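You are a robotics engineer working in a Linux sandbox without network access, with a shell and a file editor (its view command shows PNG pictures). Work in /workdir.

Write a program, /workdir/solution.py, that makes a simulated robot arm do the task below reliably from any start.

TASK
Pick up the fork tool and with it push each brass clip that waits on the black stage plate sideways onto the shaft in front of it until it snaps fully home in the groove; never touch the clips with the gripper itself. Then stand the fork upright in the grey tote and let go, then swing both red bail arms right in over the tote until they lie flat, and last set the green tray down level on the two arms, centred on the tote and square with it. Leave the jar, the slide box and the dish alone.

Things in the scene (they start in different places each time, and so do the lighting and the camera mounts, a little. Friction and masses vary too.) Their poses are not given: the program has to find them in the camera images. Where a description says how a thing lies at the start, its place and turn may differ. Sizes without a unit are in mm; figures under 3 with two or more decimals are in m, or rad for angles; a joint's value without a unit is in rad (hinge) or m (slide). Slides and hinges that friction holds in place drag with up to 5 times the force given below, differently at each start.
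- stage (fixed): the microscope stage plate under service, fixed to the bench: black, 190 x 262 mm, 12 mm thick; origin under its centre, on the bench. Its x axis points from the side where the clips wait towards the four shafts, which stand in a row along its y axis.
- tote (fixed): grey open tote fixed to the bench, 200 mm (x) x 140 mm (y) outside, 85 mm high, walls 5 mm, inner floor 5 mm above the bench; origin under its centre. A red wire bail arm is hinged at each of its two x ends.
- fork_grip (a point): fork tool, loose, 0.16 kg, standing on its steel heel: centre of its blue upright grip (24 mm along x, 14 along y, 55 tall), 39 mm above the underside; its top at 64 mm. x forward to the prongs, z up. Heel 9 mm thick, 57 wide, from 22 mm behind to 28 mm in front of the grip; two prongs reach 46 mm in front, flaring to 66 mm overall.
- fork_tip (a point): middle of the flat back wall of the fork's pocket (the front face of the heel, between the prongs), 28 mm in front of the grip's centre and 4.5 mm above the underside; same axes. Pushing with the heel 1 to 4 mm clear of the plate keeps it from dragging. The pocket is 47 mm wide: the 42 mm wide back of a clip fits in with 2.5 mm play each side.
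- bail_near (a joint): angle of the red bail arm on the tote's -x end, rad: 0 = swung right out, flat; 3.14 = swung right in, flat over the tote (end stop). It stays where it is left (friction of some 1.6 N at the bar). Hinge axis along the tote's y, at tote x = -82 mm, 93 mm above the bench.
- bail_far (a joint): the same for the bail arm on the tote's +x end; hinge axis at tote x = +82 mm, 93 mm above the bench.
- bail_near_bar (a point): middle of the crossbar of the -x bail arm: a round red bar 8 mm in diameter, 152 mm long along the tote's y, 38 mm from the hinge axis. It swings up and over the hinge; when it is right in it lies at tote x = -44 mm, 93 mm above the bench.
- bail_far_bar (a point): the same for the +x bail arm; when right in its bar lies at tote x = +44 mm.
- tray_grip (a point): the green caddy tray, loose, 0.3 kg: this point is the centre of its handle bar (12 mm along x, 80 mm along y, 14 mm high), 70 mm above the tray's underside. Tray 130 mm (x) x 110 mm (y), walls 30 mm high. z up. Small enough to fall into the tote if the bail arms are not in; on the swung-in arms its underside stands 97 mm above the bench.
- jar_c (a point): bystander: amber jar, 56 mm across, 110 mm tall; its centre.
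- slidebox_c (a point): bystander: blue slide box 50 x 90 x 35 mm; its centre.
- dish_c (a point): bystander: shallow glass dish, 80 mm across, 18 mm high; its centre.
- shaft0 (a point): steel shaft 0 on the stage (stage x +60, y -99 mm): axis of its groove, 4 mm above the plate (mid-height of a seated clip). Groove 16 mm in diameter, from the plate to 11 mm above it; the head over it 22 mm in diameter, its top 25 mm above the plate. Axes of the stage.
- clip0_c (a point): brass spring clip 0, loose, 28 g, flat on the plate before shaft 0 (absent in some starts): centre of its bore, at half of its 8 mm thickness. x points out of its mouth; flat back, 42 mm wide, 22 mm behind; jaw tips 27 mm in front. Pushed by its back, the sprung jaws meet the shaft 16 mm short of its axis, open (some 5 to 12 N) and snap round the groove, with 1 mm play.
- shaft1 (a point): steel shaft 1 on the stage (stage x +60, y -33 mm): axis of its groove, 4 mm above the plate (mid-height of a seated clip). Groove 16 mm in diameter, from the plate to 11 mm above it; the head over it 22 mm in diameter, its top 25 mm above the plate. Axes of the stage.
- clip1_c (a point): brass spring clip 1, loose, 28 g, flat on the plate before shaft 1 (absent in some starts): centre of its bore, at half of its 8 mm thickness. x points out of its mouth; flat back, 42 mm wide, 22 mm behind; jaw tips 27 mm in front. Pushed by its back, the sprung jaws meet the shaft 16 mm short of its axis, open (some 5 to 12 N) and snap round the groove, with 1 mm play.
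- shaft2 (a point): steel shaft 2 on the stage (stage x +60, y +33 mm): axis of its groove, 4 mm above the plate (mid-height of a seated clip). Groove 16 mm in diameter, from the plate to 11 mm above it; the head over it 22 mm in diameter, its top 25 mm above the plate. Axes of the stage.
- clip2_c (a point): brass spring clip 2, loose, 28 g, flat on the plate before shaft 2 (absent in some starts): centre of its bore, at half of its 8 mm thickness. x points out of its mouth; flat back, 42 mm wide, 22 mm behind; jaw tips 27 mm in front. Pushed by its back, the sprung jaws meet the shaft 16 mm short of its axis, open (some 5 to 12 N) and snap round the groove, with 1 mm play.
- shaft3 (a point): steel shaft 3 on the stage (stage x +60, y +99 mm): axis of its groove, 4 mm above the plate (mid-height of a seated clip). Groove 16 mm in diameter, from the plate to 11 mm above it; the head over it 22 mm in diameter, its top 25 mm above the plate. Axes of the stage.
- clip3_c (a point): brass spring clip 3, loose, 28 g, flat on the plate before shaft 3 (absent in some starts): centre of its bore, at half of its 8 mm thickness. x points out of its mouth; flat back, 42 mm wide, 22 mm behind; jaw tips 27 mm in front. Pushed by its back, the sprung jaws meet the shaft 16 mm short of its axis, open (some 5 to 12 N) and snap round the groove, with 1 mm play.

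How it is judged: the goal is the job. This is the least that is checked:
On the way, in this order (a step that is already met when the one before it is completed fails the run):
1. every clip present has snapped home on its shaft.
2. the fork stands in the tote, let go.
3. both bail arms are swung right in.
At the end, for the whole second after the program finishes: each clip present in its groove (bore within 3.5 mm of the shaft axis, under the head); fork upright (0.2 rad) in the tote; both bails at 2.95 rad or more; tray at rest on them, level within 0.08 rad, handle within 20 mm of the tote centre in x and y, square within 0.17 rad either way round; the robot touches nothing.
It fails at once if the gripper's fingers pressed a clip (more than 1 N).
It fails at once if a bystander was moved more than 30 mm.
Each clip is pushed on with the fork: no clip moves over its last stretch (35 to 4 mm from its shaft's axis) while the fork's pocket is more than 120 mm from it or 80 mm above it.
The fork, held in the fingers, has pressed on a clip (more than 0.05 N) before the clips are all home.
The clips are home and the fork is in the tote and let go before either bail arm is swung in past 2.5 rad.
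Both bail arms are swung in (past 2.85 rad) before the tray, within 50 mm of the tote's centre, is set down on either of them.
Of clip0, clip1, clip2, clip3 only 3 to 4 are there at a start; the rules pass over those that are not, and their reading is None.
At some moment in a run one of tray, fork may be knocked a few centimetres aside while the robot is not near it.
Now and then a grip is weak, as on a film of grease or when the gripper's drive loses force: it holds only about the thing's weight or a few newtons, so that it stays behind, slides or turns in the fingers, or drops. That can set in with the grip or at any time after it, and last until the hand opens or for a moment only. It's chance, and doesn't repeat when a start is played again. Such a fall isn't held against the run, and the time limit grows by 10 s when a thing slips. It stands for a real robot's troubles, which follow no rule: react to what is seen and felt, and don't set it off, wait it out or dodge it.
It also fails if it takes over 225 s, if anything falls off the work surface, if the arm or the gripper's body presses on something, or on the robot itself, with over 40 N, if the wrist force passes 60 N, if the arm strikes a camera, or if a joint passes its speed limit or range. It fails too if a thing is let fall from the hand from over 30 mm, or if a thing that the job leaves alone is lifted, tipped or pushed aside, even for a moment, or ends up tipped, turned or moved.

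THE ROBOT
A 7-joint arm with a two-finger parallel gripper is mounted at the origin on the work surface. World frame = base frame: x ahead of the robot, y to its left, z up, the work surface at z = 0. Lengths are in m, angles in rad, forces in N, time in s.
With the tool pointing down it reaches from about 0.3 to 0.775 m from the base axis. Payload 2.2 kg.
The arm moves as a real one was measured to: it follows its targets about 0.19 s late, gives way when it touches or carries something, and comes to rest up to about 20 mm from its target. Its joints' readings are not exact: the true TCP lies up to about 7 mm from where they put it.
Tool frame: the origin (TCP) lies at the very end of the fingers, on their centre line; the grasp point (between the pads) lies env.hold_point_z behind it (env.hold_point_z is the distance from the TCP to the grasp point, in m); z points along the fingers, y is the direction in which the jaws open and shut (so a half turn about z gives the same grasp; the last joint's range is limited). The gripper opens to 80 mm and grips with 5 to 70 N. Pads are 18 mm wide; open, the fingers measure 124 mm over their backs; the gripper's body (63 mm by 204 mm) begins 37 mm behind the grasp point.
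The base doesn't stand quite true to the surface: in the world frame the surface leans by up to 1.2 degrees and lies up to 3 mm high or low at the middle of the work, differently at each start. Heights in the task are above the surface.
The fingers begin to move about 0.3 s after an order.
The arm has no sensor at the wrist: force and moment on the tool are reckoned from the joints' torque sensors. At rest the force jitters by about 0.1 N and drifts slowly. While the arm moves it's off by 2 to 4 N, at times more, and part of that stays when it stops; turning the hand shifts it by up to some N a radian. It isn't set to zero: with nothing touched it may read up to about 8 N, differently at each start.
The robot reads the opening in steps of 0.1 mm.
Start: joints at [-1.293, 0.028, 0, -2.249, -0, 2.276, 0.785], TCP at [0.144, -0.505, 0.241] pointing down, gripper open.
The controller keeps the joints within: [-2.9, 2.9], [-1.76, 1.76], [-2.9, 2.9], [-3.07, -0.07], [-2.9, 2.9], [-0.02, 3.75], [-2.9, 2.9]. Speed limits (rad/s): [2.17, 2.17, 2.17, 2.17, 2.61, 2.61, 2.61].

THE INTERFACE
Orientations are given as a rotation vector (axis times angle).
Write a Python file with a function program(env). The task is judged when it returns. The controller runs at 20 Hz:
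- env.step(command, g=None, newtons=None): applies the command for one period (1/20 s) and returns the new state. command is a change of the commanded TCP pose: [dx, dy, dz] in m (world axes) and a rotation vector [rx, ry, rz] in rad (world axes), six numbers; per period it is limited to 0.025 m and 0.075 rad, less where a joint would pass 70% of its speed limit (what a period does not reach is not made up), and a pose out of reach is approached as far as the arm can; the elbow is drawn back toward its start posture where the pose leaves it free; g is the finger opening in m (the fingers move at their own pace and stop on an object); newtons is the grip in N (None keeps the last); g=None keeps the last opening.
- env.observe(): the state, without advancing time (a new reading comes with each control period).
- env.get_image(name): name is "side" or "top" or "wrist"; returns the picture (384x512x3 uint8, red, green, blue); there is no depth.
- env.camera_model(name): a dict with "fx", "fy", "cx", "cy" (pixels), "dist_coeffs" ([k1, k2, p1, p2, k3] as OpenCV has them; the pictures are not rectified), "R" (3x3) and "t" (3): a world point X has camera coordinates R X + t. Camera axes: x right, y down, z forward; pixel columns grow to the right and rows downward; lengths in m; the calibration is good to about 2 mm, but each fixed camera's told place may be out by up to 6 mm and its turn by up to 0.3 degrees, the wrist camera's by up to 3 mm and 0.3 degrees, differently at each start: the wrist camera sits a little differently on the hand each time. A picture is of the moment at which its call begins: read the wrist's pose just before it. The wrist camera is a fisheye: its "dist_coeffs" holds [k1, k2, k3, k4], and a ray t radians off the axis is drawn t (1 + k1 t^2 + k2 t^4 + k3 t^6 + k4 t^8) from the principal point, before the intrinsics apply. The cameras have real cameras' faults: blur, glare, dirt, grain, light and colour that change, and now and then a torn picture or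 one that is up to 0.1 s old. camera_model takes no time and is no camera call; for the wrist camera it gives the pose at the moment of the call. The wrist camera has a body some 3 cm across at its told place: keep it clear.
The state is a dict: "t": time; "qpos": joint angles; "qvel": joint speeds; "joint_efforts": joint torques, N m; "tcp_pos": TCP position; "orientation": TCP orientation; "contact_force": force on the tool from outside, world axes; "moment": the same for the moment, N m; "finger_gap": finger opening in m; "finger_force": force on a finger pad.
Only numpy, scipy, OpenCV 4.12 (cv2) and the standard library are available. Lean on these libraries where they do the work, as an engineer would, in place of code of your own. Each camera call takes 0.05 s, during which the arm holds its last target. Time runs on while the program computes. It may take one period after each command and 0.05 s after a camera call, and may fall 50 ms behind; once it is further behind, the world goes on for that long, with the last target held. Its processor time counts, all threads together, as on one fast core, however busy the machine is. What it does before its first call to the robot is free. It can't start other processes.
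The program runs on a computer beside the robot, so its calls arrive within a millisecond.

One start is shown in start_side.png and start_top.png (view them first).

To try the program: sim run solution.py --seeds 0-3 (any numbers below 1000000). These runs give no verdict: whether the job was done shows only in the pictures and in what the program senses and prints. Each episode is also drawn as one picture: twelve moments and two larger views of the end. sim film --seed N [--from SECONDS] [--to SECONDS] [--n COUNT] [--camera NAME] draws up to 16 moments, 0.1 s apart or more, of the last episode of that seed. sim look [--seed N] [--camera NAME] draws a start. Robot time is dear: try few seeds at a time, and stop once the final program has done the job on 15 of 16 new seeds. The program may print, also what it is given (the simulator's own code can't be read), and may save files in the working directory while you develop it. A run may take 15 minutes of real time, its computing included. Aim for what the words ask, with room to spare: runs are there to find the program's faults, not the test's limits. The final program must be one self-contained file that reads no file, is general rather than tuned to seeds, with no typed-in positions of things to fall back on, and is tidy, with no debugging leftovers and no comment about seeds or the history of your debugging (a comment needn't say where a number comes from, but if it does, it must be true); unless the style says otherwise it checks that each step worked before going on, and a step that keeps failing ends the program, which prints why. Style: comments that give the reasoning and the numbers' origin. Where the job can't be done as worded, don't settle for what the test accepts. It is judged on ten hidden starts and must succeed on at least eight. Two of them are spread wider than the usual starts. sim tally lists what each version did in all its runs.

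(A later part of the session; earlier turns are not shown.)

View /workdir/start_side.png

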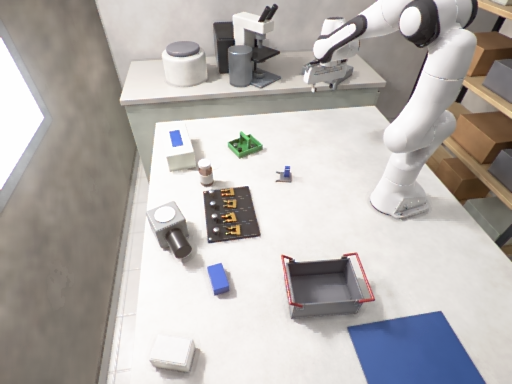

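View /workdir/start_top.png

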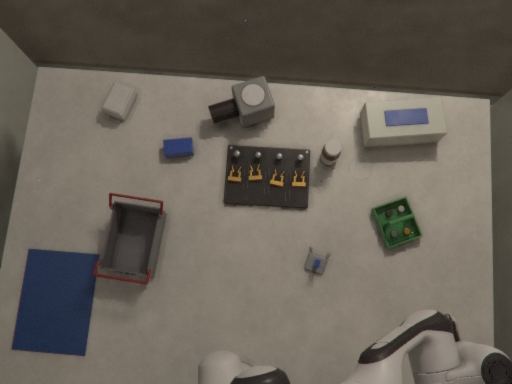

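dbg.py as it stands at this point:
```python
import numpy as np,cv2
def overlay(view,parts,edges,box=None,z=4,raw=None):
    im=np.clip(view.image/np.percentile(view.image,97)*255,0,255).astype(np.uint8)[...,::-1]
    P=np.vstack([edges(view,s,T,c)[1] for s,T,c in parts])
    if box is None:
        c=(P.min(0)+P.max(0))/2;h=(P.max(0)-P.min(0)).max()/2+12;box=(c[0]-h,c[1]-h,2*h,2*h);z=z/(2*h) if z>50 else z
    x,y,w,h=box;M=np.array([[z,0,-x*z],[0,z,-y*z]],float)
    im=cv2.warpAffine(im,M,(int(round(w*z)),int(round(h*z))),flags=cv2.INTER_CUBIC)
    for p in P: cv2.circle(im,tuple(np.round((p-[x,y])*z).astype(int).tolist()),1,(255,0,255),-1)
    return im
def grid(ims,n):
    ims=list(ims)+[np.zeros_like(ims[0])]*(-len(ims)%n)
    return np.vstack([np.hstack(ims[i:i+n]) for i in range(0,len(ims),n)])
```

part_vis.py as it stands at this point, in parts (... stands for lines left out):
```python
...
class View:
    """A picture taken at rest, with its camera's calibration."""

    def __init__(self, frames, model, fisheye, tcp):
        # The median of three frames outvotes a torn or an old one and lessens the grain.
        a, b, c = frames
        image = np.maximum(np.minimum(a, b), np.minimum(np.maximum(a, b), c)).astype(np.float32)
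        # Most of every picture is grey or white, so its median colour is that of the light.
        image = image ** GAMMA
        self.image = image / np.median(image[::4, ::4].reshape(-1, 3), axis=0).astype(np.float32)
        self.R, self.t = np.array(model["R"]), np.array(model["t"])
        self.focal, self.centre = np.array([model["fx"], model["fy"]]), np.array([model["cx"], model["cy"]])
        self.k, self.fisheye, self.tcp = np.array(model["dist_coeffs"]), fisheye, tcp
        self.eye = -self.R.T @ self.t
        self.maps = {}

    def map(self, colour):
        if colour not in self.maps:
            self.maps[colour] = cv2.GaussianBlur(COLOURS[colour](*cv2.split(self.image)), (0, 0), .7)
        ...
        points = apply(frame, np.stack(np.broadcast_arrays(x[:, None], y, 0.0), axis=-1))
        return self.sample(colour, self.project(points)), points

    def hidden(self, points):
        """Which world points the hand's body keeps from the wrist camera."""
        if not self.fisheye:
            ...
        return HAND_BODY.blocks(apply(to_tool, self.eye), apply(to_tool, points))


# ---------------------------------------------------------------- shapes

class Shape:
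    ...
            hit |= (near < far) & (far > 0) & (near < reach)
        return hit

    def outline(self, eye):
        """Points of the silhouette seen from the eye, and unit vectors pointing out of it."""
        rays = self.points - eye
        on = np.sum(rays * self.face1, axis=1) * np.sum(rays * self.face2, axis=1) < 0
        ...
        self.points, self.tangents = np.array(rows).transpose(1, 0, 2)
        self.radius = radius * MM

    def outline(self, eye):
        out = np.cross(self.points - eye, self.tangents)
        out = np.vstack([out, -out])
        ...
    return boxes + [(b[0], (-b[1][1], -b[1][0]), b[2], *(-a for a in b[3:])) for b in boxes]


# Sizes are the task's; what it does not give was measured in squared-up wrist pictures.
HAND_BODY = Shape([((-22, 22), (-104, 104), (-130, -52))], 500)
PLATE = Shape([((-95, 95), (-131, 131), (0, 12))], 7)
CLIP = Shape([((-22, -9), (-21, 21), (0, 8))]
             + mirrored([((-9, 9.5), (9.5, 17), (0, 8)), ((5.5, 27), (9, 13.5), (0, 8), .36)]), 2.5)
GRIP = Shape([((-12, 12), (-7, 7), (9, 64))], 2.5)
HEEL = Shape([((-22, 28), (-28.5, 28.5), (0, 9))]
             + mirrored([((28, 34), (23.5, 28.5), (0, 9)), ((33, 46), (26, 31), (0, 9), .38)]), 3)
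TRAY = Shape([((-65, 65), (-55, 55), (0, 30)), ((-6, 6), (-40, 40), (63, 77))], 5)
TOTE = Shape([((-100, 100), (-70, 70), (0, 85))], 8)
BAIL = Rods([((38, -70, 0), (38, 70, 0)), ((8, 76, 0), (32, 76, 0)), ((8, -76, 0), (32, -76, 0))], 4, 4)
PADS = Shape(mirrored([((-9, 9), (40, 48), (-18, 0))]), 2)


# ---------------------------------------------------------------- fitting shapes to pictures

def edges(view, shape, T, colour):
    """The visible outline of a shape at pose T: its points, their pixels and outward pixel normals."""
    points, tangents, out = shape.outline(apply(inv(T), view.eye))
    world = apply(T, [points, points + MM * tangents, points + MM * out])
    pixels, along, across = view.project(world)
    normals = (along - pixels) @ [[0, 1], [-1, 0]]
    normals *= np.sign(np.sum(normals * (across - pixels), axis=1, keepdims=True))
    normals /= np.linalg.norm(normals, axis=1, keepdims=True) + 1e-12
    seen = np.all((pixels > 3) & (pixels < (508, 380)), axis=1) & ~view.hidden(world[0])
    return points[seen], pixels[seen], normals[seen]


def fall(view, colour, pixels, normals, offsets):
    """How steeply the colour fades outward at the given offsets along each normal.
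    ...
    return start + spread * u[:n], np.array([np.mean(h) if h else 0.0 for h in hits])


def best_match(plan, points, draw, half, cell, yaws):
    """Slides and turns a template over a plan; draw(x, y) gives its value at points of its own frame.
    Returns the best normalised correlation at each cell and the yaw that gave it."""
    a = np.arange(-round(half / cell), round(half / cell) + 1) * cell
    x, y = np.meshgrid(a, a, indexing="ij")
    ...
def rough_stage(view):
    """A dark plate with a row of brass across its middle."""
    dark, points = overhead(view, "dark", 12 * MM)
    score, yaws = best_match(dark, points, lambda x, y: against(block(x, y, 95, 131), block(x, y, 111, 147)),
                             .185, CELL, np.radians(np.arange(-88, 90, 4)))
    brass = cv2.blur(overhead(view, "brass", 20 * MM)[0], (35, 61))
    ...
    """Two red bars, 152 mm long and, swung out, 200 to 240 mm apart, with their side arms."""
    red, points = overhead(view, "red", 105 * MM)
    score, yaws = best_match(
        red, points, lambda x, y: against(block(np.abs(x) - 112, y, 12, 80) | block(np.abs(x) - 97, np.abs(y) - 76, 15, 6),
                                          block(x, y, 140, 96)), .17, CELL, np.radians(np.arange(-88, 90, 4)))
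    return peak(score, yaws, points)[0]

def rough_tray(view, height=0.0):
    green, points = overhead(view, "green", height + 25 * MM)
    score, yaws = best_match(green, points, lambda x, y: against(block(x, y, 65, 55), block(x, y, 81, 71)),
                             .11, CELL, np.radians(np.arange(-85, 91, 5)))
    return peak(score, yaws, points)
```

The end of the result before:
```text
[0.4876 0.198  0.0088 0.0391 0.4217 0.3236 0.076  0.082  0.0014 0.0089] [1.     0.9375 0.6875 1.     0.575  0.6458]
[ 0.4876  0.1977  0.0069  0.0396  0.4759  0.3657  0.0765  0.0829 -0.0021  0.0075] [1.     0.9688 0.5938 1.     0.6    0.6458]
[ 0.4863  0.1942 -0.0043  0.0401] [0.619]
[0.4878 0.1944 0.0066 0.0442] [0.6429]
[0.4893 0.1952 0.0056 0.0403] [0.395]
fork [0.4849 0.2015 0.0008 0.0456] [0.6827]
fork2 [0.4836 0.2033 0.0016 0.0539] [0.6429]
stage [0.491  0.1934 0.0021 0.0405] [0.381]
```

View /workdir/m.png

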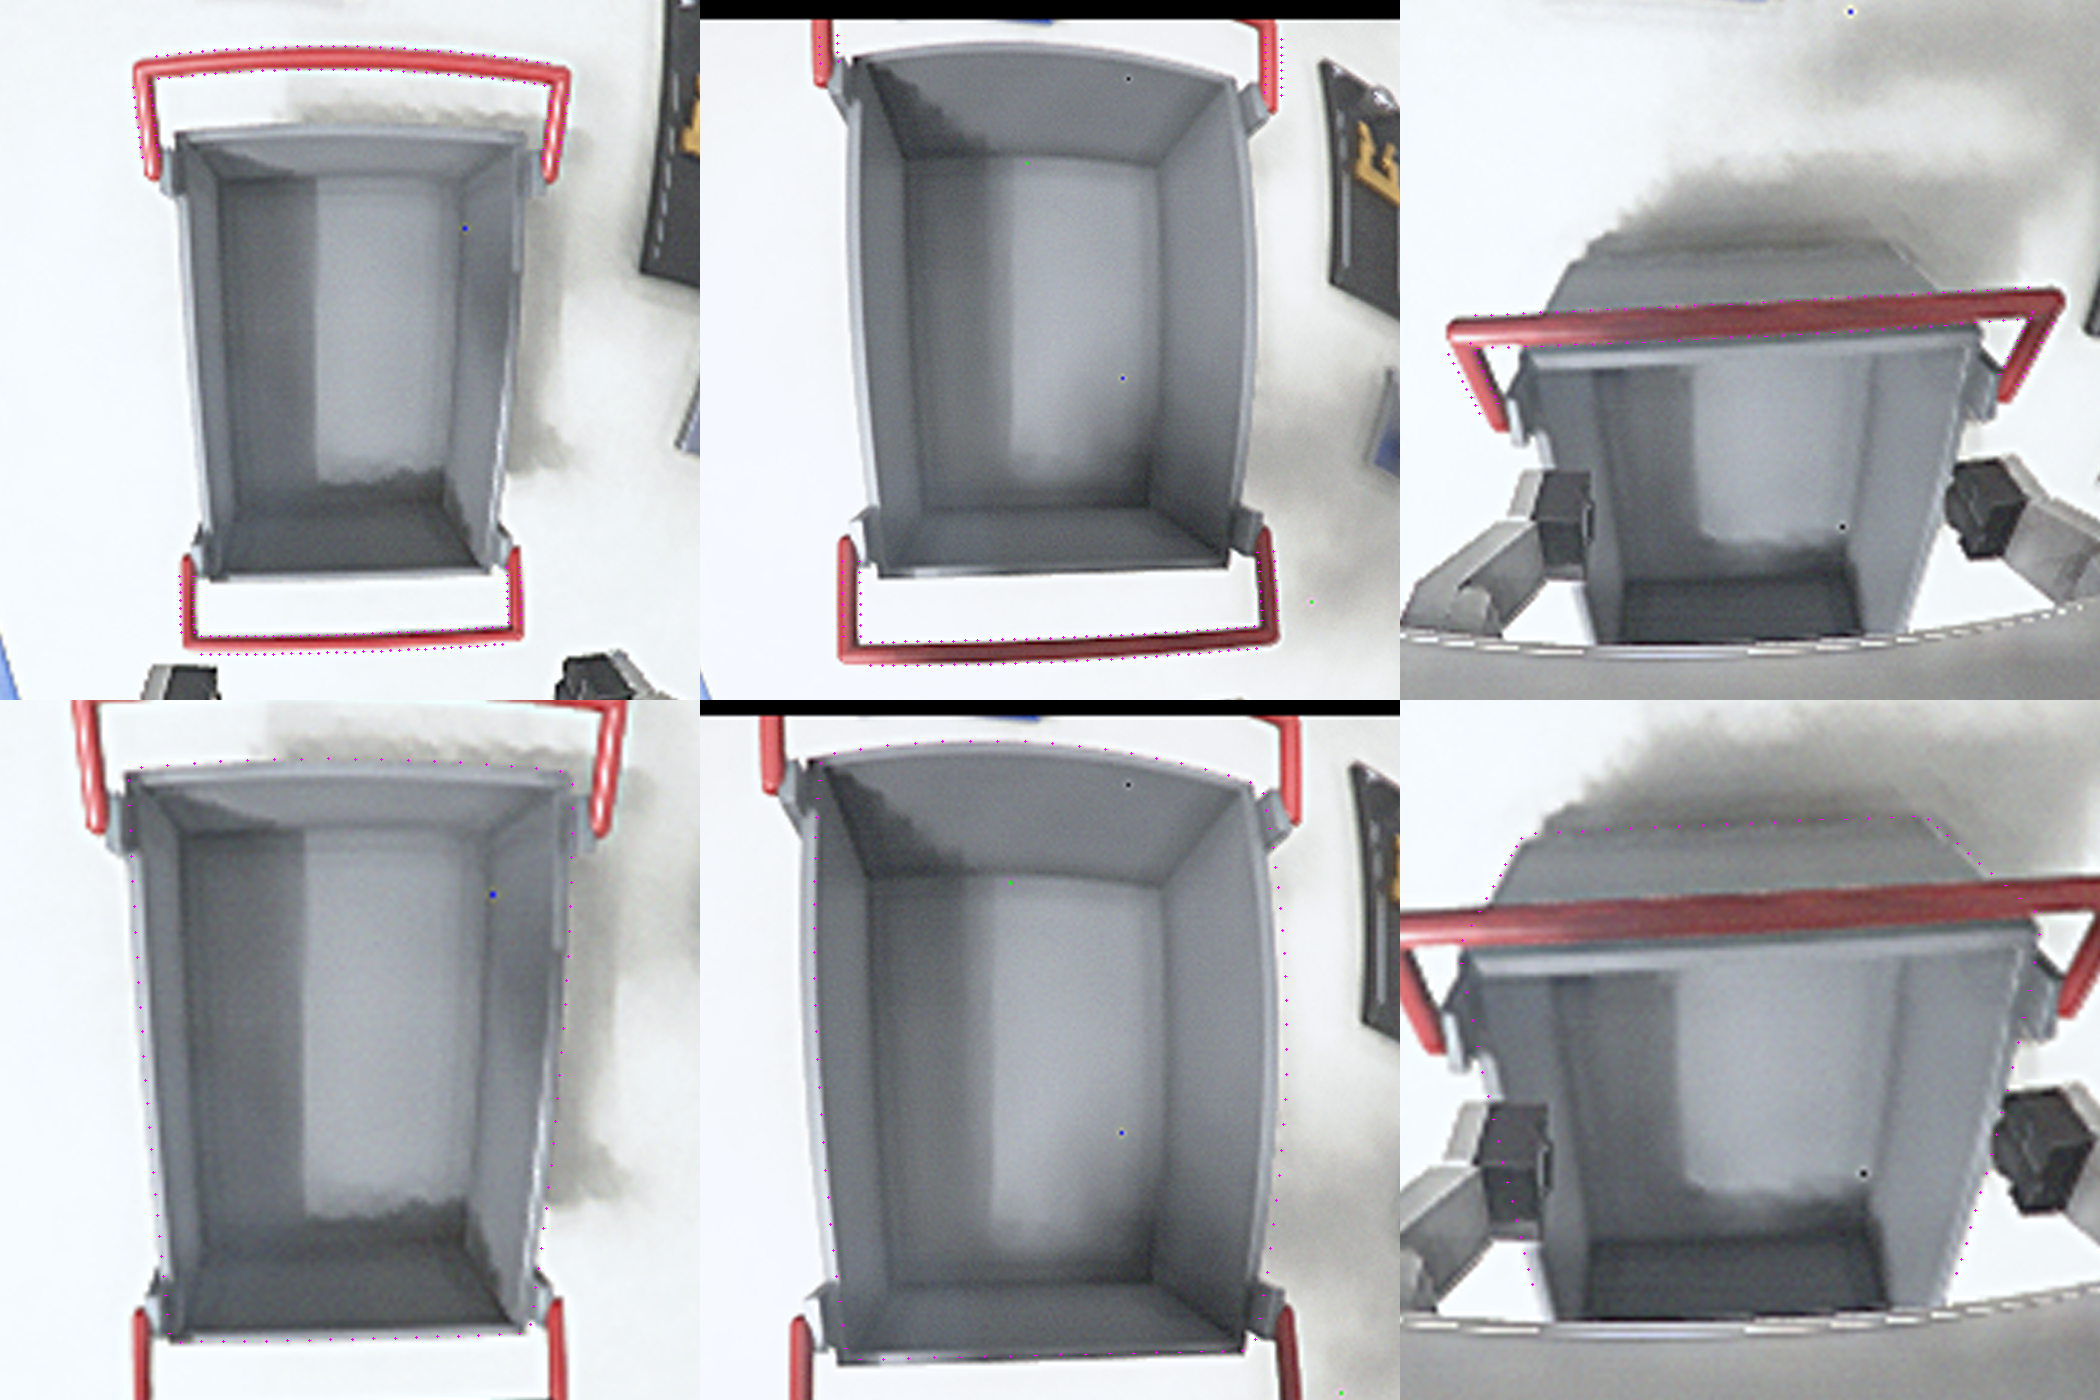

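```bash
cd /workdir; python3 - <<'E'
s=open('part_vis.py').read()
s=s.replace("GAMMA=1\n","").replace("        image = image ** GAMMA\n","")
s=s.replace('''    def __init__(self, frames, model, fisheye, tcp):''','''    def __init__(self, frames, model, fisheye, tcp=None):''')
s=s.replace('''        self.maps = {}
''','''        self.maps = {}
        self.screens = []       # (shape, pose) of things that stand in front of others
''')
a=s.index('    def hidden(');b=s.index('# ---------------------------------------------------------------- shapes')
s=s[:a]+'''    def hidden(self, points, own):
        """Which of a shape's world points lie behind some other known thing."""
        hidden = np.zeros(len(points), bool)
        for shape, T in self.screens:
            if shape is not own:
                hidden |= shape.blocks(apply(inv(T), self.eye), apply(inv(T), points), .97)
        return hidden


'''+s[b:]
s=s.replace("view.hidden(world[0])","view.hidden(world[0], shape)")
s=s.replace('''    def outline(self, eye):
        """Points of''','''    def distance(self, points):
        """Signed distance of each point from the shape."""
        each = []
        for T, half in zip(self.inverses, self.halves):
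            beyond = np.abs(apply(T, points)) - half
            each.append(np.linalg.norm(np.maximum(beyond, 0), axis=-1) + np.minimum(beyond.max(axis=-1), 0))
        return np.min(each, axis=0)

    def outline(self, eye):
        """Points of''')
a=s.index("# Sizes are the task's");b=s.index('# ---------------------------------------------------------------- fitting')
s=s[:a]+'''# Sizes are the task's; what it does not give was measured in squared-up wrist pictures.
PLATE = Shape([((-95, 95), (-131, 131), (0, 12))], 7)
LANES = np.array([-99, -33, 33, 99]) * MM
SHAFT_X, PLATE_TOP = 60 * MM, 12 * MM
HEADS = Shape([((49, 71), (y - 11, y + 11), (23, 37)) for y in LANES / MM], 50)
CLIP = Shape([((-22, -9), (-21, 21), (0, 8))]
             + mirrored([((-9, 10), (9.5, 17), (0, 8)), ((5, 27.5), (8.5, 13), (0, 8), .36)]), 2.5)
GRIP = Shape([((-12, 12), (-7, 7), (9, 64))], 2.5)
HEEL_BOXES = [((-22, 28), (-28.5, 28.5), (0, 9))] + mirrored([((28, 34), (23.5, 28.5), (0, 9)),
                                                              ((33, 46), (26, 31), (0, 9), .38)])
HEEL = Shape(HEEL_BOXES, 3)
PRONGS = Shape(HEEL_BOXES, 2, keep=lambda p: p[0] > 33)
TRAY = Shape([((-65, 65), (-55, 55), (0, 30)), ((-6, 6), (-40, 40), (63, 77))], 5)
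TOTE = Shape([((-100, 100), (-70, 70), (0, 85))], 8)
BAIL = Rods([((38, -70, 0), (38, 70, 0)), ((8, 76, 0), (32, 76, 0)), ((8, -76, 0), (32, -76, 0))], 3.7, 4)

# The hand, in the tool frame: all of its body and the camera, the part of the body that hides things
# from the camera, and the clean inner edges of the open finger pads.
HAND_BODY = Shape([((-31.5, 31.5), (-102, 102), (-140, -46)), ((69, 100), (-38, -7), (-110, -79))], 500)
HAND_SCREEN = Shape([((-22, 22), (-104, 104), (-130, -52))], 500)
FINGER = Shape([((-10, 10), (-7, 7), (-19, 1)), ((-12, 12), (-12, 12), (-55, -19))], 500)
PADS = Shape(mirrored([((-8, 8), (41.3, 52), (-17.5, -1)), ((-5, 5), (39.8, 41.3), (-14, -4))]), 1.2,
             keep=lambda p: abs(p[1]) < 48)
# Where that outline of the pads fits on average over 16 starts; a start's own camera error comes on top.
PADS_MEAN_FIT = np.array([-3.06, -1.04, -.33]) * MM


'''+s[b:]
s=s.replace('''    "light":''','''    "clip": lambda r, g, b: np.minimum(r, g) - .6 * b,      # brass, or brass that glare has bleached
    "light":''')
s=s.replace("def best_match(plan, points, draw,","def best_match(plan, draw,").replace("best_match(dark, points,","best_match(dark,").replace("red, points, lambda","red, lambda").replace("best_match(green, points,","best_match(green,")
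s=s.replace("Returns the best normalised correlation at","Returns the best score at")
open('part_vis.py','w').write(s)
E
cat > part_job.py <<'E'
from part_vis import *
# ---------------------------------------------------------------- the close look

def measure_stage(view, guess, rough):
    spread = [.02, .02, .008, .1, .015, .015] if rough else [.003, .003, .003, .01, .004, .004]
    p, share = fit([view], lambda p: [(PLATE, guess @ pose(*p), "dark")], np.zeros(6), spread,
                   (14, 8, 4, 2, 2) if rough else (5, 3, 2))
    if share[0] < .5:
        raise Failure("the stage plate's outline is not to be made out")
    return guess @ pose(*p)


def measure_clip(view, stage, lane):
    """The clip in a lane as (x, y, yaw) on the stage, and how well it stands out of the plate."""
    cell = 1.5 * MM
    plan, points = view.plan("clip", stage @ pose(0, LANES[lane], PLATE_TOP + 6 * MM), .099, .06, cell)

    def template(x, y):
        distance = CLIP.distance(np.stack([x, y, np.full_like(x, 4)], axis=-1) * MM)
        return against(distance < 0, distance < 5 * MM)

    score, yaws = best_match(plan, template, .036, cell, np.radians(np.arange(-48, 49, 8)))
    points = apply(inv(stage), points)
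    score[(np.abs(points[..., 1] - LANES[lane]) > .028) | (np.abs(points[..., 0] - .01) > .06)] = -1
    rough, strength = peak(score, yaws, points)
    p, share = fit([view], lambda p: [(CLIP, stage @ pose(p[0], p[1], PLATE_TOP, p[2]), "clip")],
                   [*rough[:2, 3], yaw_of(rough)], [.004, .004, .15], (3, 2, 2))
    return p, strength * share[0]


def fork_parts(T):
    return [(GRIP, T, "blue"), (HEEL, T, "any")]


def measure_fork(views, guess, spread):
    """Fits the fork. The steel heel shows badly against the bench, so the blue grip goes first."""
    p, _ = fit(views, lambda p: [(GRIP, guess @ pose(*p), "blue")], np.zeros(6), spread, (8, 4, 2))
    p, share = fit(views, lambda p: fork_parts(guess @ pose(*p)), p, spread, (2, 2))
    return guess @ pose(*p), share[0]


def spot_fork(view, ground):
    """Where on the ground frame the fork stands, near its origin: a small patch of blue."""
    cell = 2 * MM
    blue, points = view.plan("blue", ground @ pose(z=38 * MM), .12, .12, cell)
    ring = np.zeros((49, 49), np.uint8)
    cv2.circle(ring, (24, 24), 22, 1, 2)
    blue = cv2.blur(np.maximum(blue, 0), (7, 7))
    score = blue - cv2.dilate(blue, ring)
    i = np.unravel_index(np.argmax(score), score.shape)
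    if score[i] < .05:
        return None
    patch = (blue > .5 * blue[i]) & (np.linalg.norm(points - points[i], axis=-1) < .035)
    return apply(inv(ground), points[patch].mean(axis=0))[:2]


def facing(views, fork):
    """Above 0 if the prongs show at the fork's front, below 0 if at its back."""
    return contrast(views, [(PRONGS, fork, "any")]) - contrast(views, [(PRONGS, fork @ pose(yaw=np.pi), "any")])


def bail_pose(tote, end, angle):
    """Frame of the bail arm at the tote's -x (end 0) or +x (end 1) end: x from hinge to bar."""
    return tote @ pose(yaw=np.pi * (1 - end)) @ pose(82 * MM, 0, 93 * MM, pitch=-angle)


def measure_tote(view, guess, angles, rough):
    """The tote's pose and both bail angles, from the red bails; the grey rim's highlights mislead."""
    def parts(p):
        return [(BAIL, bail_pose(guess @ pose(*p[:4]), end, p[4 + end]), "red") for end in (0, 1)]

    if rough:
        fits = [fit([view], parts, [0, 0, 0, 0, a, a], [.015, .015, .005, .1, .4, .4], (12, 8, 4, 2, 2)) for a in (.3, .9)]
        p, share = max(fits, key=lambda f: f[1].sum())
    else:
        p, share = fit([view], parts, [0, 0, 0, 0, *angles], [.003, .003, .003, .02, .1, .1], (6, 4, 2, 2))
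    return guess @ pose(*p[:4]), p[4:], share


def sweep_bails(view, tote):
    """Each bail's angle, searched over its whole swing."""
    trials = np.linspace(0, np.pi, 64)
    return np.array([trials[np.argmax([contrast([view], [(BAIL, bail_pose(tote, end, a), "red")]) for a in trials])]
                     for end in (0, 1)])


def measure_tray(views, guess, spread):
    p, share = fit(views, lambda p: [(TRAY, guess @ pose(*p), "green")], np.zeros(6), spread, (10, 6, 3, 2, 2))
    return guess @ pose(*p), share[0]


def tilt(T, ground):
    return np.arccos(np.clip(T[:3, 2] @ ground[:3, 2], -1, 1))


# ---------------------------------------------------------------- planning a push

TIP = pose(28 * MM)         # underside of the fork at the pocket's back wall
CLIP_BACK = 22 * MM
LINED_UP = 36 * MM          # bore to shaft when the clip has to be in line: jaw tips 27, groove radius 8


def push_path(clip, lane, bias):
    """(x, y, yaw) of the pocket on the stage: behind the clip, on its back, and in line with the shaft.
    The fork stays as straight as it can, as its heel passes close by the other clips; a clip up to
    0.2 rad askew is squared by the pocket itself. bias shifts the approach sideways."""
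    x, y, yaw = clip
    askew = np.clip(yaw, -.2, .2)
    back = pose(x, y, 0, yaw) @ pose(-CLIP_BACK, yaw=-askew)
    # The prongs are 18 mm long and come down 4 mm behind the clip's hindmost corner.
    entry = apply(back, [-(22 + 21 * abs(np.sin(askew))) * MM, bias, 0])
    seat = apply(back, [-2 * MM, bias, 0])
    ready = max(SHAFT_X - CLIP_BACK - LINED_UP, min(seat[0] + 8 * MM, SHAFT_X - CLIP_BACK - 18 * MM), seat[0] + MM)
    return np.array([[*entry[:2], yaw - askew], [*seat[:2], yaw - askew], [ready, LANES[lane], 0]])


def plan_push(clips, lane):
    """The path with the least sideways bias that keeps the fork off the other clips, and its cost.
    The flared prongs gather a clip that is up to 7 mm off their middle."""
    plans = []
    for bias in np.array([0, 1.5, -1.5, 3, -3, 4.5, -4.5]) * MM:
        path = push_path(clips[lane], lane, bias)
        way = np.vstack([np.linspace(a, b, 5) for a, b in zip(path, path[1:])])
        swept = np.vstack([apply(pose(x, y, 0, yaw) @ inv(TIP), HEEL.points[HEEL.points[:, 2] < MM]) for x, y, yaw in way])
        swept[:, 2] = 4 * MM
        room = min([CLIP.distance(apply(inv(pose(x, y, 0, yaw)), swept)).min()
                    for other, (x, y, yaw) in clips.items() if abs(other - lane) == 1], default=1)
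        plans.append((abs(bias) + 2 * max(2.5 * MM - room, 0), path))
    return min(plans, key=lambda plan: plan[0])


def is_home(clip, lane):
    # A seated clip has 1 mm of play and the pictures are good to about 1 mm; one that has not
    # snapped stands 7 mm or more short.
    return np.hypot(clip[0] - SHAFT_X, clip[1] - LANES[lane]) < 2.8 * MM


# ---------------------------------------------------------------- the job

# The fork is held by its front and back faces, high up. The pads then bear the push squarely, the long
# side of the hand lies along the push, clear of the tote and the jar beside the stage, and the hand's
# body (46 mm above the TCP) stays 9 mm above the tote's rim when the fork stands inside.
FORK_HOLD = 43 * MM
WORKING_TURN = np.pi / 2
TRAY_HOLD = 60 * MM         # the pads (18 mm) then cover the handle bar, 63 to 77 mm up
CAMERA = np.array([.0845, -.0225, 0])       # the wrist camera's place beside the tool axis
TRIES = 5


class Job:
    def __init__(self, env):
        self.env, self.arm = env, Arm(env)
        self.camera_error = np.zeros(3)
        self.held = None            # pose in the tool frame of what is carried
        self.clips = {}             # lane: (x, y, yaw) on the stage

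    def say(self, text):
        print(f"{self.arm.state['t']:6.1f} s  {text}")

    # ---- looking and moving

    def look(self, camera="wrist"):
        frames = [self.env.get_image(camera)]
        self.arm.state = self.env.observe()
        model, tcp = dict(self.env.camera_model(camera)), self.arm.tcp
        frames += [self.env.get_image(camera) for _ in range(2)]
        if camera != "wrist":
            return View(frames, model, False)
        model["t"] = model["t"] + model["R"] @ tcp[:3, :3] @ self.camera_error
        view = View(frames, model, True, tcp)
        view.screens = [(HAND_SCREEN, tcp)] + [(FINGER, tcp @ pose(y=side * (self.arm.gap / 2 + 7 * MM))) for side in (-1, 1)]
        return view

    def calibrate(self):
        """Corrects the wrist camera's told place by where it sees the open finger pads."""
        view = self.look()
        view.screens = []
        p, share = fit([view], lambda p: [(PADS, view.tcp @ pose(*p), "dark")], PADS_MEAN_FIT, [3 * MM] * 3, (4, 3, 2, 2))
        if share[0] > .7:
            self.camera_error = p - PADS_MEAN_FIT

    def go(self, goal, speed=.3, tolerance=1 * MM):
        self.arm.move(goal, speed)
        self.arm.settle(tolerance)

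    def rise(self, height):
        """Straight up until the TCP is at least this high."""
        lack = height - self.arm.ref[2, 3]
        if lack > 0:
            self.arm.move(shifted(self.arm.ref, [0, 0, lack]), .2)

    def view_from(self, point, height, yaw):
        """A picture with the camera over a point; the empty hand gets there above everything."""
        goal = hand(*point[:2], height, yaw) @ pose(*-CAMERA)
        goal[:2, 3] *= np.clip(np.hypot(*goal[:2, 3]), .33, .7) / np.hypot(*goal[:2, 3])
        self.rise(min(height, .16))
        self.go(goal, tolerance=5 * MM)
        return self.look()

    def press(self, direction, distance, newtons, speed=.02):
        """Creeps on until something pushes back; returns whether it did. The force reading has an
        unknown offset that changes when the arm starts off, so it is zeroed once under way."""
        arm, start, zero = self.arm, self.arm.ref, []

        def touched():
            zero.append(arm.force(1))
            return len(zero) > 7 and (np.mean(zero[3:7], axis=0) - arm.force()) @ direction > newtons

        hit = arm.move(shifted(start, direction * distance), speed, touched)
        return hit

    def relax(self, integral):
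        """Stops pressing: the reference goes to where the hand is, and the wound-up integral is dropped."""
        self.arm.ref = shifted(self.arm.ref, self.arm.tcp[:3, 3] - self.arm.ref[:3, 3])
        self.arm.integral = integral

    def touch_down(self, distance):
        integral = self.arm.integral.copy()
        hit = self.press(-self.stage[:3, 2], distance, 5)
        self.relax(integral)
        return hit

    def grip(self, width, newtons):
        """Closes the fingers; if they stop at the expected width, watches that they stay there."""
        arm = self.arm
        arm.fingers(0, newtons)
        gap = arm.gap
        if abs(gap - width) > 2.5 * MM:
            return False

        def watch():
            if abs(arm.gap - gap) > 2 * MM:
                arm.watch = None
                raise Slip(f"the fingers went from {gap / MM:.1f} to {arm.gap / MM:.1f} mm")

        arm.watch = watch
        return True

    def release(self, opening):
        self.arm.watch = self.held = None
        self.arm.fingers(opening)

    def carry(self, goal, speed=.2):
        self.arm.move(goal @ inv(self.held), speed)

    @property
    def carried(self):
        return self.arm.tcp @ self.held

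    def let_go_after(self, slip):
        """Stands down what may still hang in the fingers and opens them; returns about where it is."""
        self.say(f"slip: {slip}")
        arm = self.arm
        arm.watch = None
        self.relax(arm.integral / 2)
        arm.wait(.3)
        where = self.carried
        if arm.gap > 5 * MM:
            self.press(np.array([0, 0, -1.]), max(where[2, 3], 0) + .02, 5, .04) and self.relax(arm.integral / 2)
        self.release(.06)
        return where

    # ---- the scene

    def survey(self):
        self.calibrate()
        top = self.look("top")
        stage, tote = rough_stage(top), rough_tote(top)
        self.tray = rough_tray(top)[0]
        self.fork_place = rough_forks(top)[0][0]

        view = self.view_from(tote[:3, 3], .22, yaw_of(tote) + np.pi / 2)
        self.tote, self.bails, share = measure_tote(view, tote, None, rough=True)
        if share.min() < .5:
            raise Failure("the tote's bail arms are not to be made out")

        view = self.view_from(stage[:3, 3], .16, yaw_of(stage) + WORKING_TURN)
        self.stage = measure_stage(view, stage, rough=True)
        # The tote stands on the same leaning bench as the stage.
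        self.tote[:3, :3] = (self.stage @ pose(yaw=yaw_of(self.tote) - yaw_of(self.stage)))[:3, :3]
        view.screens.append((HEADS, self.stage))
        found = [measure_clip(view, self.stage, lane) for lane in range(4)]
        strengths = np.array([strength for _, strength in found])
        self.clips = {lane: found[lane][0] for lane in range(4) if strengths[lane] > .3 * np.median(strengths)}
        self.say(f"clips in lanes {list(self.clips)}, bails at {self.bails.round(2)} rad")

    def on_bench(self, point):
        """The stage's frame, moved along the bench to lie under a world point."""
        x, y, _ = apply(inv(self.stage), [*point[:2], 0])
        return self.stage @ pose(x, y)

    def hand_room(self, tcp):
        """Distance of the hand's body and camera from the tote and its bail arms."""
        points = [apply(self.tote, TOTE.points)]
        points += [apply(bail_pose(self.tote, end, angle), BAIL.points) for end, angle in enumerate(self.bails)]
        return HAND_BODY.distance(apply(inv(tcp), np.vstack(points))).min() - BAIL.radius

    # ---- the fork

    def find_fork(self):
        """The fork's pose and the picture it was found in: first where it was last known to be, then
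        wherever the fixed cameras see a patch of blue."""
        yaw = yaw_of(self.arm.ref)
        for camera in (None, "top", "side"):
            place = rough_forks(self.look(camera))[0][0] if camera else self.fork_place
            view = self.view_from(place, .14, yaw)
            spot = spot_fork(view, self.on_bench(place))
            if spot is None:
                continue
            ground = self.on_bench(place) @ pose(*spot)
            if PLATE.distance(apply(inv(self.stage), ground[:3, 3])) < MM:
                ground = ground @ pose(z=PLATE_TOP)
            elif TOTE.distance(apply(inv(self.tote), ground[:3, 3] + [0, 0, .04])) < 0:
                ground = ground @ pose(z=5 * MM)
            fits = [measure_fork([view], ground @ pose(yaw=a), [.006, .006, .002, .4, .02, .02])
                    for a in np.arange(4) * np.pi / 4]
            fork, share = max(fits, key=lambda f: max(contrast([view], fork_parts(f[0] @ pose(yaw=a))) for a in (0, np.pi)))
            if share > .5:
                self.fork_place = fork[:2, 3]
                return (fork if facing([view], fork) > 0 else fork @ pose(yaw=np.pi)), view
        raise Failure("no upright fork is to be seen")

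    def grasp_for(self, fork):
        """The turn of the hand on the fork: the working one if the tote and the last joint allow it."""
        def cost(turn):
            tcp = fork @ hand(z=FORK_HOLD, yaw=turn)
            wrist = abs(unwound(tcp) - np.arctan2(tcp[1, 3], tcp[0, 3]) - np.pi / 4)
            return max(8 * MM - self.hand_room(tcp), 0) + max(wrist - 2.65, 0) + .1 * MM * (turn != WORKING_TURN) * (1 + wrist)

        return min((WORKING_TURN, 0, np.pi, -np.pi / 2), key=cost)

    def check_fork(self):
        """A picture of the fork in the hand; raises Slip unless it sits as it was taken."""
        view = self.look()
        nominal = view.tcp @ self.held
        fork, share = measure_fork([view], nominal, [.004, .004, .006, .01, .01, .1])
        moved = apply(inv(nominal) @ fork, [0, 0, 0])
        if share < .5 or np.linalg.norm(moved) > 5 * MM or tilt(fork, nominal) > .07:
            raise Slip(f"the fork has moved {np.linalg.norm(moved) / MM:.0f} mm and turned {tilt(fork, nominal):.2f} rad")
        view.screens += [(GRIP, nominal), (HEEL, nominal), (HEADS, self.stage)]
        return view

    def pick_fork(self, any_way=False):
        """Ends with the fork in the hand, just lifted. If it cannot be taken the working way where it
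        stands, it is first moved to a free place."""
        arm = self.arm
        for _ in range(TRIES):
            fork, first = self.find_fork()
            turn = self.grasp_for(fork)
            arm.fingers(.055, wait=False)
            self.go(fork @ hand(z=.1, yaw=turn), tolerance=3 * MM) if self.hand_room(fork @ hand(z=.1, yaw=turn)) > .02 else self.go(fork @ hand(z=.13, yaw=turn), tolerance=3 * MM)
            second = self.look()
            fork, share = measure_fork([first, second], fork, [.004, .004, .003, .15, .01, .01])
            if share < .4 or facing([first, second], fork) < 0:
                self.say("the second look at the fork does not bear out the first")
                continue
            grasp = self.on_bench(fork[:3, 3])
            grasp = shifted(grasp, fork[:3, 3] - grasp[:3, 3]) @ hand(z=FORK_HOLD, yaw=yaw_of(fork) - yaw_of(grasp) + turn)
            self.go(grasp, .1)
            if not self.grip(24 * MM if abs(np.sin(turn)) > .5 else 14 * MM, 70):
                self.say(f"the fingers closed to {arm.gap / MM:.1f} mm, not on the fork's grip")
                self.release(.06)
                continue
            self.held = inv(hand(z=FORK_HOLD, yaw=turn))
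            try:
                view = self.look()
                fork, _ = measure_fork([view], view.tcp @ self.held, [.002, .002, .001, .005, .005, .005])
                self.held[:3, 3] = apply(inv(view.tcp), fork[:3, 3])
                self.go(shifted(arm.ref, [0, 0, .03]), .1, 3 * MM)
                self.check_fork()
                if turn == WORKING_TURN or any_way:
                    return
                self.move_fork_to_free_place()
            except Slip as slip:
                self.fork_place = self.let_go_after(slip)[:2, 3]
        raise Failure("the fork could not be picked up")

    def travel_with_fork(self, goal):
        """Carries the fork to above a pose, as low as what lies on the way allows: a low fall does no harm."""
        start = self.arm.ref @ self.held
        way = np.linspace(start[:3, 3], goal[:3, 3], 20)
        height = max(start[2, 3], goal[2, 3])
        if np.linalg.norm(way[:, :2] - self.tray[:2, 3], axis=1).min() < .14:
            height = max(height, self.tray[2, 3] + .095)
        if TOTE.distance(apply(inv(self.tote), way)).min() < .14:
            height = max(height, self.tote[2, 3] + .055)
        for T in (start, goal):
            self.carry(shifted(T, [0, 0, height - T[2, 3]]))

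    def move_fork_to_free_place(self):
        self.say("moving the fork to where it can be taken the working way")
        places = [self.stage @ pose(-.17, y) for y in np.arange(-.15, .16, .03)]
        place = max(places, key=lambda T: min(self.hand_room(T @ hand(z=FORK_HOLD, yaw=WORKING_TURN)),
                                              np.linalg.norm(T[:2, 3] - self.tray[:2, 3]) - .12, .08) - .01 * abs(T[1, 3]))
        self.travel_with_fork(place @ pose(z=.03))
        self.carry(place @ pose(z=.012))
        self.touch_down(.03)
        self.release(.055)
        self.fork_place = place[:2, 3]

    # ---- the clips

    def pocket(self, x, y, yaw, clear):
        """World pose of the fork with its pocket at a place on the stage, this far above the plate."""
        return self.stage @ pose(x, y, PLATE_TOP + clear, yaw) @ inv(TIP)

    def pocket_now(self):
        return (inv(self.stage) @ self.carried @ TIP)[:3, 3]

    def look_at_clips(self, lanes):
        """Checks the fork and measures the stage and clips anew from where the hand is, which cancels
        what the joint readings are off by there."""
        self.arm.settle()
        view = self.check_fork()
        self.stage = measure_stage(view, self.stage, rough=False)
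        for lane in lanes:
            self.clips[lane] = measure_clip(view, self.stage, lane)[0]

    def push_clip(self, lane):
        arm, over = self.arm, 13 * MM       # 5 mm above the clips
        entry = plan_push(self.clips, lane)[1][0]
        self.travel_with_fork(self.pocket(*entry, over))
        self.carry(self.pocket(*entry, over))
        self.look_at_clips([other for other in self.clips if other in (lane, lane + 1) ])
        if is_home(self.clips[lane], lane):
            return
        entry, seat, ready = plan_push(self.clips, lane)[1]

        # The plate's height is felt, as the push wants it to about 1 mm.
        self.carry(self.pocket(*entry, over), .05)
        if not self.touch_down(.03):
            raise Slip("the fork does not reach the plate")
        felt = self.pocket_now()[2] - PLATE_TOP
        self.say(f"plate felt at {felt / MM:.1f}")
        if abs(felt) > 6 * MM:
            raise Slip(f"the fork met something {felt / MM:.0f} mm above the plate")
        clear = felt + 2.5 * MM
        self.carry(self.pocket(*entry, clear), .03)
        arm.settle()
        self.carry(self.pocket(*seat, clear), .03)
        self.carry(self.pocket(*ready, clear), .025)

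        # The jaws only gather a shaft within some 5 mm of their middle: see that the clip has come along.
        self.look_at_clips([lane])
        x, y, yaw = self.clips[lane]
        tip = self.pocket_now()
        ahead, aside = x - CLIP_BACK - tip[0], y - tip[1]
        self.say(f"ready {ahead / MM:.1f} {aside / MM:.1f} {yaw:.2f} off lane {(y - LANES[lane]) / MM:.1f}")
        if abs(ahead) < 4 * MM and abs(aside) < 6 * MM and abs(yaw) < .15:
            # More than the pocket's play to one side can only be an error in where the fork is taken to be.
            line = LANES[lane] - (aside - np.clip(aside, -2 * MM, 2 * MM))
            self.carry(self.pocket(tip[0] + 3 * MM, line, 0, clear), .02)
            self.snap(SHAFT_X - CLIP_BACK - ahead, line, clear)
        else:
            line = tip[1]
        self.carry(self.pocket(min(entry[0], self.pocket_now()[0] - .03), line, 0, clear), .08)
        self.carry(self.arm.ref @ self.held @ pose(z=over - 2.5 * MM), .08)
        self.look_at_clips([lane])

    def snap(self, home, line, clear):
        """Pushes until the clip is against the shaft. The arm gives about 1 mm a newton, so the
        reference runs well past the end; the measured place and force decide when to stop."""
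        arm, integral, forces = self.arm, self.arm.integral.copy(), []

        def done():
            forces.append(-arm.force() @ self.stage[:3, 0])
            push, short = forces[-1] - np.mean(forces[:8]), home - self.pocket_now()[0]
            # Snapping takes up to 12 N; twice that is a jam.
            return short < -1 * MM or (short < 3 * MM and push > 13) or push > 24

        arm.move(self.pocket(home + .03, line, 0, clear) @ inv(self.held), .02, done)
        self.say(f"snap peak {max(forces) - np.mean(forces[:8]):.1f} short {(home - self.pocket_now()[0]) / MM:.1f}")
        self.relax(integral)

    def seat_clips(self):
        pushes = dict.fromkeys(self.clips, 0)
        for _ in range(len(self.clips) + 2 * TRIES):
            waiting = [lane for lane, clip in self.clips.items() if not is_home(clip, lane)]
            if not waiting:
                return
            if self.held is None:
                self.pick_fork()
            here = self.pocket_now()[1]
            lane = min(waiting, key=lambda lane: plan_push(self.clips, lane)[0] + .002 * (LANES[lane] + abs(LANES[lane] - here) / 2))
            if pushes[lane] == 3:
                break
            try:
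                self.push_clip(lane)
                pushes[lane] += 1
                x, y, _ = self.clips[lane]
                self.say(f"clip {lane} lies {np.hypot(x - SHAFT_X, y - LANES[lane]) / MM:.1f} mm from its shaft's axis")
            except Slip as slip:
                self.fork_place = self.let_go_after(slip)[:2, 3]
        raise Failure(f"clip {lane} will not go home")

    # ---- the tote

    def fork_into_tote(self):
        """Over the long wall, between the bail arms. The hand lies across the tote, a little short of
        the middle, which keeps the camera from the far bail."""
        arm = self.arm
        local = apply(inv(self.tote), self.carried[:3, 3])
        self.carry(shifted(arm.ref @ self.held, [0, 0, .105 - local[2]]))

        def over(y, z):
            return self.tote @ hand(-.02, y, z + FORK_HOLD)

        # The heel's middle is 12 mm ahead of the grip.
        middle = -apply(inv(self.tote) @ over(0, 0) @ self.held, [12 * MM, 0, 0])[1]
        arm.move(over(np.sign(local[1]) * .14, .105), .25)
        self.go(over(middle, .105), .25, 3 * MM)
        self.check_fork()
        arm.move(over(middle, .02), .12)
        if not self.touch_down(.035):
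            raise Slip("the fork does not reach the tote's floor")
        self.say(f"floor felt at {apply(inv(self.tote), self.carried[:3, 3])[2] / MM:.1f}")
        self.fork_place = self.carried[:2, 3]
        self.release(.05)

    def stow_fork(self):
        for _ in range(TRIES):
            if self.held is None:
                self.pick_fork(any_way=True)
            try:
                self.fork_into_tote()
            except Slip as slip:
                self.fork_place = self.let_go_after(slip)[:2, 3]
            self.rise(.18)
            fork, _ = self.find_fork()
            x, y, z = apply(inv(self.tote), fork[:3, 3])
            if abs(x) < .095 and abs(y) < .065:
                if z > .015 or tilt(fork, self.tote) > .15:
                    raise Failure("the fork leans in the tote, where the hand cannot reach it")
                self.say("the fork stands in the tote")
                return
        raise Failure("the fork could not be put into the tote")

    def look_at_bails(self):
        self.rise(.18)
        view = self.view_from(self.tote[:3, 3], .2, yaw_of(self.tote) + np.pi / 2)
        self.tote, self.bails, share = measure_tote(view, self.tote, sweep_bails(view, self.tote), rough=False)
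        if share.min() < .4:
            raise Failure("the tote's bail arms are not to be made out")
        self.say(f"bails at {self.bails.round(2)} rad")

    def swing_bail(self, end):
        """Takes the bar lightly, so that it can turn between the pads, and leads it round the hinge."""
        arm = self.arm

        def at_bar(angle, depth):
            x, _, z = apply(inv(self.tote) @ bail_pose(self.tote, end, angle), [38 * MM, 0, 0])
            return self.tote @ hand(x, 0, z - depth, np.pi / 2)

        arm.fingers(.024, wait=False)
        self.go(at_bar(self.bails[end], -.04), tolerance=2 * MM)
        self.tote, self.bails, _ = measure_tote(self.look(), self.tote, self.bails, rough=False)
        start = np.clip(self.bails[end], 0, np.pi)
        # The bar goes mid-pad, unless the inner finger would then land on the tote's rim, 8 mm under the hinge.
        depth = 9 * MM if start > 1 else min(9 * MM, (5 + 38 * np.sin(start)) * MM)
        self.go(at_bar(start, depth), .08)
        arm.fingers(0, 15)
        self.say(f"bar gap {arm.gap / MM:.1f} angle {start:.2f}")
        if arm.gap > 5 * MM:
            integral = arm.integral.copy()
            # The bar rolls towards the fingertips as it rises, so the hand sinks a little on the way.
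            angles = np.arange(start, np.pi, .9 * DT)
            arm.follow([at_bar(a, depth + min(a - start, 1) * (12 * MM - depth)) for a in angles], soft=True)
            zero = arm.force(10)[2]
            arm.move(at_bar(np.pi, .03), .03, lambda: arm.force()[2] - zero > 10, soft=True)
            self.say(f"bail end {apply(inv(self.tote), arm.tcp[:3, 3]) / MM} gap {arm.gap / MM:.1f}")
            self.relax(integral)
        arm.fingers(.024)

    def close_bails(self):
        self.look_at_bails()
        for _ in range(TRIES):
            # The pictures give the angle to about 0.05 rad; flat is 3.14.
            for end in np.flatnonzero(self.bails < 3.02):
                self.rise(.17)
                self.swing_bail(end)
            self.look_at_bails()
            if self.bails.min() >= 3.02:
                return
        raise Failure("the bail arms will not lie flat")

    # ---- the tray

    def find_tray(self, place):
        """The tray's pose, on the bench or on the bail arms, and the picture it was found in."""
        for camera in (None, "top", "side"):
            if camera:
                place = rough_tray(self.look(camera))[0][:2, 3]
            on_tote = np.linalg.norm(place - self.tote[:2, 3]) < .2
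            view = self.view_from(place, .26 if on_tote else .18, yaw_of(self.arm.ref))
            fits = []
            for height in (0, 97 * MM)[:1 + on_tote]:
                ground = self.on_bench(place) @ pose(z=height)
                green, points = view.plan("green", ground @ pose(z=25 * MM), .2, .2, CELL)
                score, yaws = best_match(np.maximum(green, 0), tray_template, .11, CELL, np.radians(np.arange(0, 90, 6)))
                rough, _ = peak(score, yaws, apply(inv(ground), points))
                # The sides differ little, so both ways round are tried.
                fits += [measure_tray([view], ground @ rough @ pose(yaw=a), [.01, .01, .006, .15, .05, .05]) for a in (0, np.pi / 2)]
            tray, share = max(fits, key=lambda f: f[1])
            if share > .6:
                return tray, view
        raise Failure("the tray is not to be seen")

    def check_tray(self):
        """Measures how the tray hangs; raises Slip if it is not about as it was taken."""
        self.arm.settle(3 * MM)
        view = self.look()
        nominal = view.tcp @ self.held
        tray, share = measure_tray([view], nominal, [.002, .006, .006, .02, .02, .1])
        moved = np.linalg.norm(tray[:3, 3] - nominal[:3, 3])
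        self.say(f"tray check {difference(tray, nominal).round(4)} {share:.2f}")
        if share < .45 or moved > 8 * MM or tilt(tray, nominal) > .08:
            raise Slip(f"the tray has moved {moved / MM:.0f} mm and turned {tilt(tray, nominal):.2f} rad")

    def move_tray(self, tray, first):
        arm = self.arm
        if np.cos(yaw_of(tray) - yaw_of(self.tote)) < 0:
            tray = tray @ pose(yaw=np.pi)
        arm.fingers(.05, wait=False)
        self.go(tray @ hand(z=.115, yaw=np.pi / 2), tolerance=3 * MM)
        tray, share = measure_tray([first, self.look()], tray, [.004, .004, .003, .05, .01, .01])
        if share < .5:
            self.say("the tray has moved since the first look")
            return
        grasp = hand(z=TRAY_HOLD, yaw=np.pi / 2)
        self.go(tray @ grasp, .1)
        if not self.grip(12 * MM, 70):
            self.say(f"the fingers closed to {arm.gap / MM:.1f} mm, not on the tray's handle")
            return self.release(.05)
        self.held = inv(grasp)

        def at(x, y, z):
            return self.tote @ pose(x, y, z)

        x, y, z = apply(inv(self.tote), tray[:3, 3])
        self.carry(shifted(tray, [0, 0, .025]), .1)
        self.check_tray()
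        if z < .05:
            # Low over the free bench on the robot's side of the stage, away from the jar and the dish;
            # then up beside the tote, 20 mm above the bail arms.
            beside = at(-.03, np.sign(y) * .165, .045)
            near = min(-.19, apply(inv(self.stage), tray[:3, 3])[0])
            for T in (shifted(tray, [0, 0, .045]), beside):
                back = min(near - apply(inv(self.stage), T[:3, 3])[0], 0)
                self.carry(shifted(T, back * self.stage[:3, 0]), .25)
            self.carry(shifted(arm.ref @ self.held, [0, 0, .075]))
            self.check_tray()
        self.carry(at(0, 0, .117))
        self.check_tray()
        self.carry(at(0, 0, .11), .05)
        if not self.touch_down(.03):
            raise Slip("the tray does not come to rest on the bail arms")
        self.say(f"arms felt at {apply(inv(self.tote), self.carried[:3, 3]) / MM}")
        self.tray = self.carried
        self.release(.05)

    def place_tray(self):
        self.tray = rough_tray(self.look("top"))[0]
        for attempt in range(TRIES + 1):
            self.rise(self.tray[2, 3] + .12)
            self.tray, view = self.find_tray(self.tray[:2, 3])
            local = inv(self.tote) @ self.tray
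            x, y, z = local[:3, 3]
            askew = abs(wrap(2 * yaw_of(local)) / 2)
            # Within 60% of what the task allows, to leave room for the error of the measurement.
            if max(abs(x), abs(y)) < .012 and abs(z - .097) < .008 and askew < .1 and tilt(self.tray, self.tote) < .05:
                self.say(f"the tray rests on the bail arms, {np.hypot(x, y) / MM:.1f} mm off centre and {askew:.2f} rad askew")
                return
            if attempt < TRIES:
                try:
                    self.move_tray(self.tray, view)
                except Slip as slip:
                    self.tray = self.let_go_after(slip)
        raise Failure("the tray could not be set on the bail arms")


def tray_template(x, y):
    return against(block(x, y, 60, 60), block(x, y, 80, 80))


def program(env):
    job = Job(env)
    try:
        job.survey()
        job.seat_clips()
        job.stow_fork()
        job.close_bails()
        job.place_tray()
        job.say("done")
    except Failure as failure:
        job.say(f"stopped: {failure}")
E
cat > hook.py <<'E'

# ---- development wrapper: records views, fits and states
import pickle as _pk, traceback as _tb, sys as _sys
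_REC=dict(fits=[],log=[],views=[],misc=[])
_fit=fit
def fit(views,parts,start,spread,*a,**k):
    p,q=_fit(views,parts,start,spread,*a,**k)
    names={id(v):n for n,v in globals().items() if isinstance(v,(Shape,Rods))}
    _REC['fits'].append((_sys._getframe(1).f_code.co_name,[getattr(v,'n',-1) for v in views],[(names[id(s)],T,c) for s,T,c in parts(p)],p,q))
    return p,q
_View=View
class View(_View):
    def __init__(s,frames,model,fisheye,tcp=None):
        _View.__init__(s,frames,model,fisheye,tcp);s.n=len(_REC['views']);_REC['views'].append([frames,model,fisheye,tcp,s,_REC['log'][-1][0]['t'] if _REC['log'] else 0])
_step=Arm.step
def _s(self,*a,**k):
    try:_step(self,*a,**k)
    finally:_REC['log'].append((self.state,self.ref,self.command,self.integral))
Arm.step=_s
_program=program
def program(env):
    np.set_printoptions(precision=4,suppress=True,linewidth=170)
    key=int(abs(env.camera_model('top')['t'][0])*1e7);print('key',key)
    try:_program(env)
    except Exception:_tb.print_exc(file=_sys.stdout)
    finally:
        names={id(v):n for n,v in globals().items() if isinstance(v,(Shape,Rods))}
        for v in _REC['views']: v[4]=[(names[id(s)],T) for s,T in v[4].screens]
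        _pk.dump(_REC,open(f'd/run_{key}.pkl','wb'))
        for v in _REC.values(): v.clear()
E
cat > build.sh <<'E'
cd /workdir
(cat part_head.py 2>/dev/null; cat part_arm.py; echo; echo; tail -n +2 part_vis.py; echo; echo; tail -n +2 part_job.py) > solution.py
cat solution.py hook.py > dev.py
E
cat > show.py <<'E'
import sys,pickle,solution as S,numpy as np,cv2
from dbg import *
np.set_printoptions(precision=4,suppress=True,linewidth=170)
def load(key):
    R=pickle.load(open(f'd/run_{key}.pkl','rb'));V=[]
    for f,m,fe,tcp,sc,t in R['views']:
        v=S.View(f,m,fe,tcp);v.screens=[(getattr(S,n),T) for n,T in sc];v.time=t;V.append(v)
    return R,V
if __name__=='__main__':
    R,V=load(sys.argv[1])
    if len(sys.argv)==2:
        for i,(n,vs,parts,p,q) in enumerate(R['fits']): print(i,'%.1f'%V[vs[-1]].time,n,vs,p,q.round(2))
    else:
        ims=[]
        for i in map(int,sys.argv[2:]):
            n,vs,parts,p,q=R['fits'][i];im=overlay(V[vs[-1]],[(getattr(S,a),T,c) for a,T,c in parts],S.edges,z=500)
            cv2.putText(im,f'{i} {n} {V[vs[-1]].time:.1f}',(5,18),0,.6,(0,120,255),2);ims.append(im)
        cv2.imwrite('m.png',grid(ims,4))
E
sh build.sh; time sim run dev.py --seeds 0
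```

```text
seed 0: ran (66.86 s, 1.76 s of it while the program computed)
  peaks (forces smoothed over 0.04 s; joint_speed as a share of its limit): {'wrist_N': 9.04, 'joint_speed': 0.56}
  printed:
    key 390536
       8.7 s  clips in lanes [1, 2, 3], bails at [0.53 0.32] rad
      21.9 s  plate felt at -3.7
      25.8 s  ready 3.4 5.7 0.05 off lane 5.6
      28.1 s  snap peak 1.9 short -2.6
      30.9 s  clip 3 lies 7.7 mm from its shaft's axis
      33.2 s  slip: the fork has moved 5 mm and turned 0.07 rad
      49.2 s  plate felt at 0.6
      53.0 s  ready 2.8 0.1 -0.01 off lane -0.2
      53.5 s  snap peak 0.0 short -4.1
      55.7 s  clip 3 lies 4.6 mm from its shaft's axis
      58.7 s  plate felt at 0.6
      62.1 s  ready 3.0 -0.9 -0.01 off lane -0.1
      62.6 s  snap peak 0.0 short -4.4
      65.2 s  clip 3 lies 4.7 mm from its shaft's axis
      65.2 s  stopped: clip 3 will not go home
seed 0 drawn, picture: /workdir/pics/film_19_0.png
1 run

real	1m42.403s
user	0m0.041s
sys	0m0.010s
```

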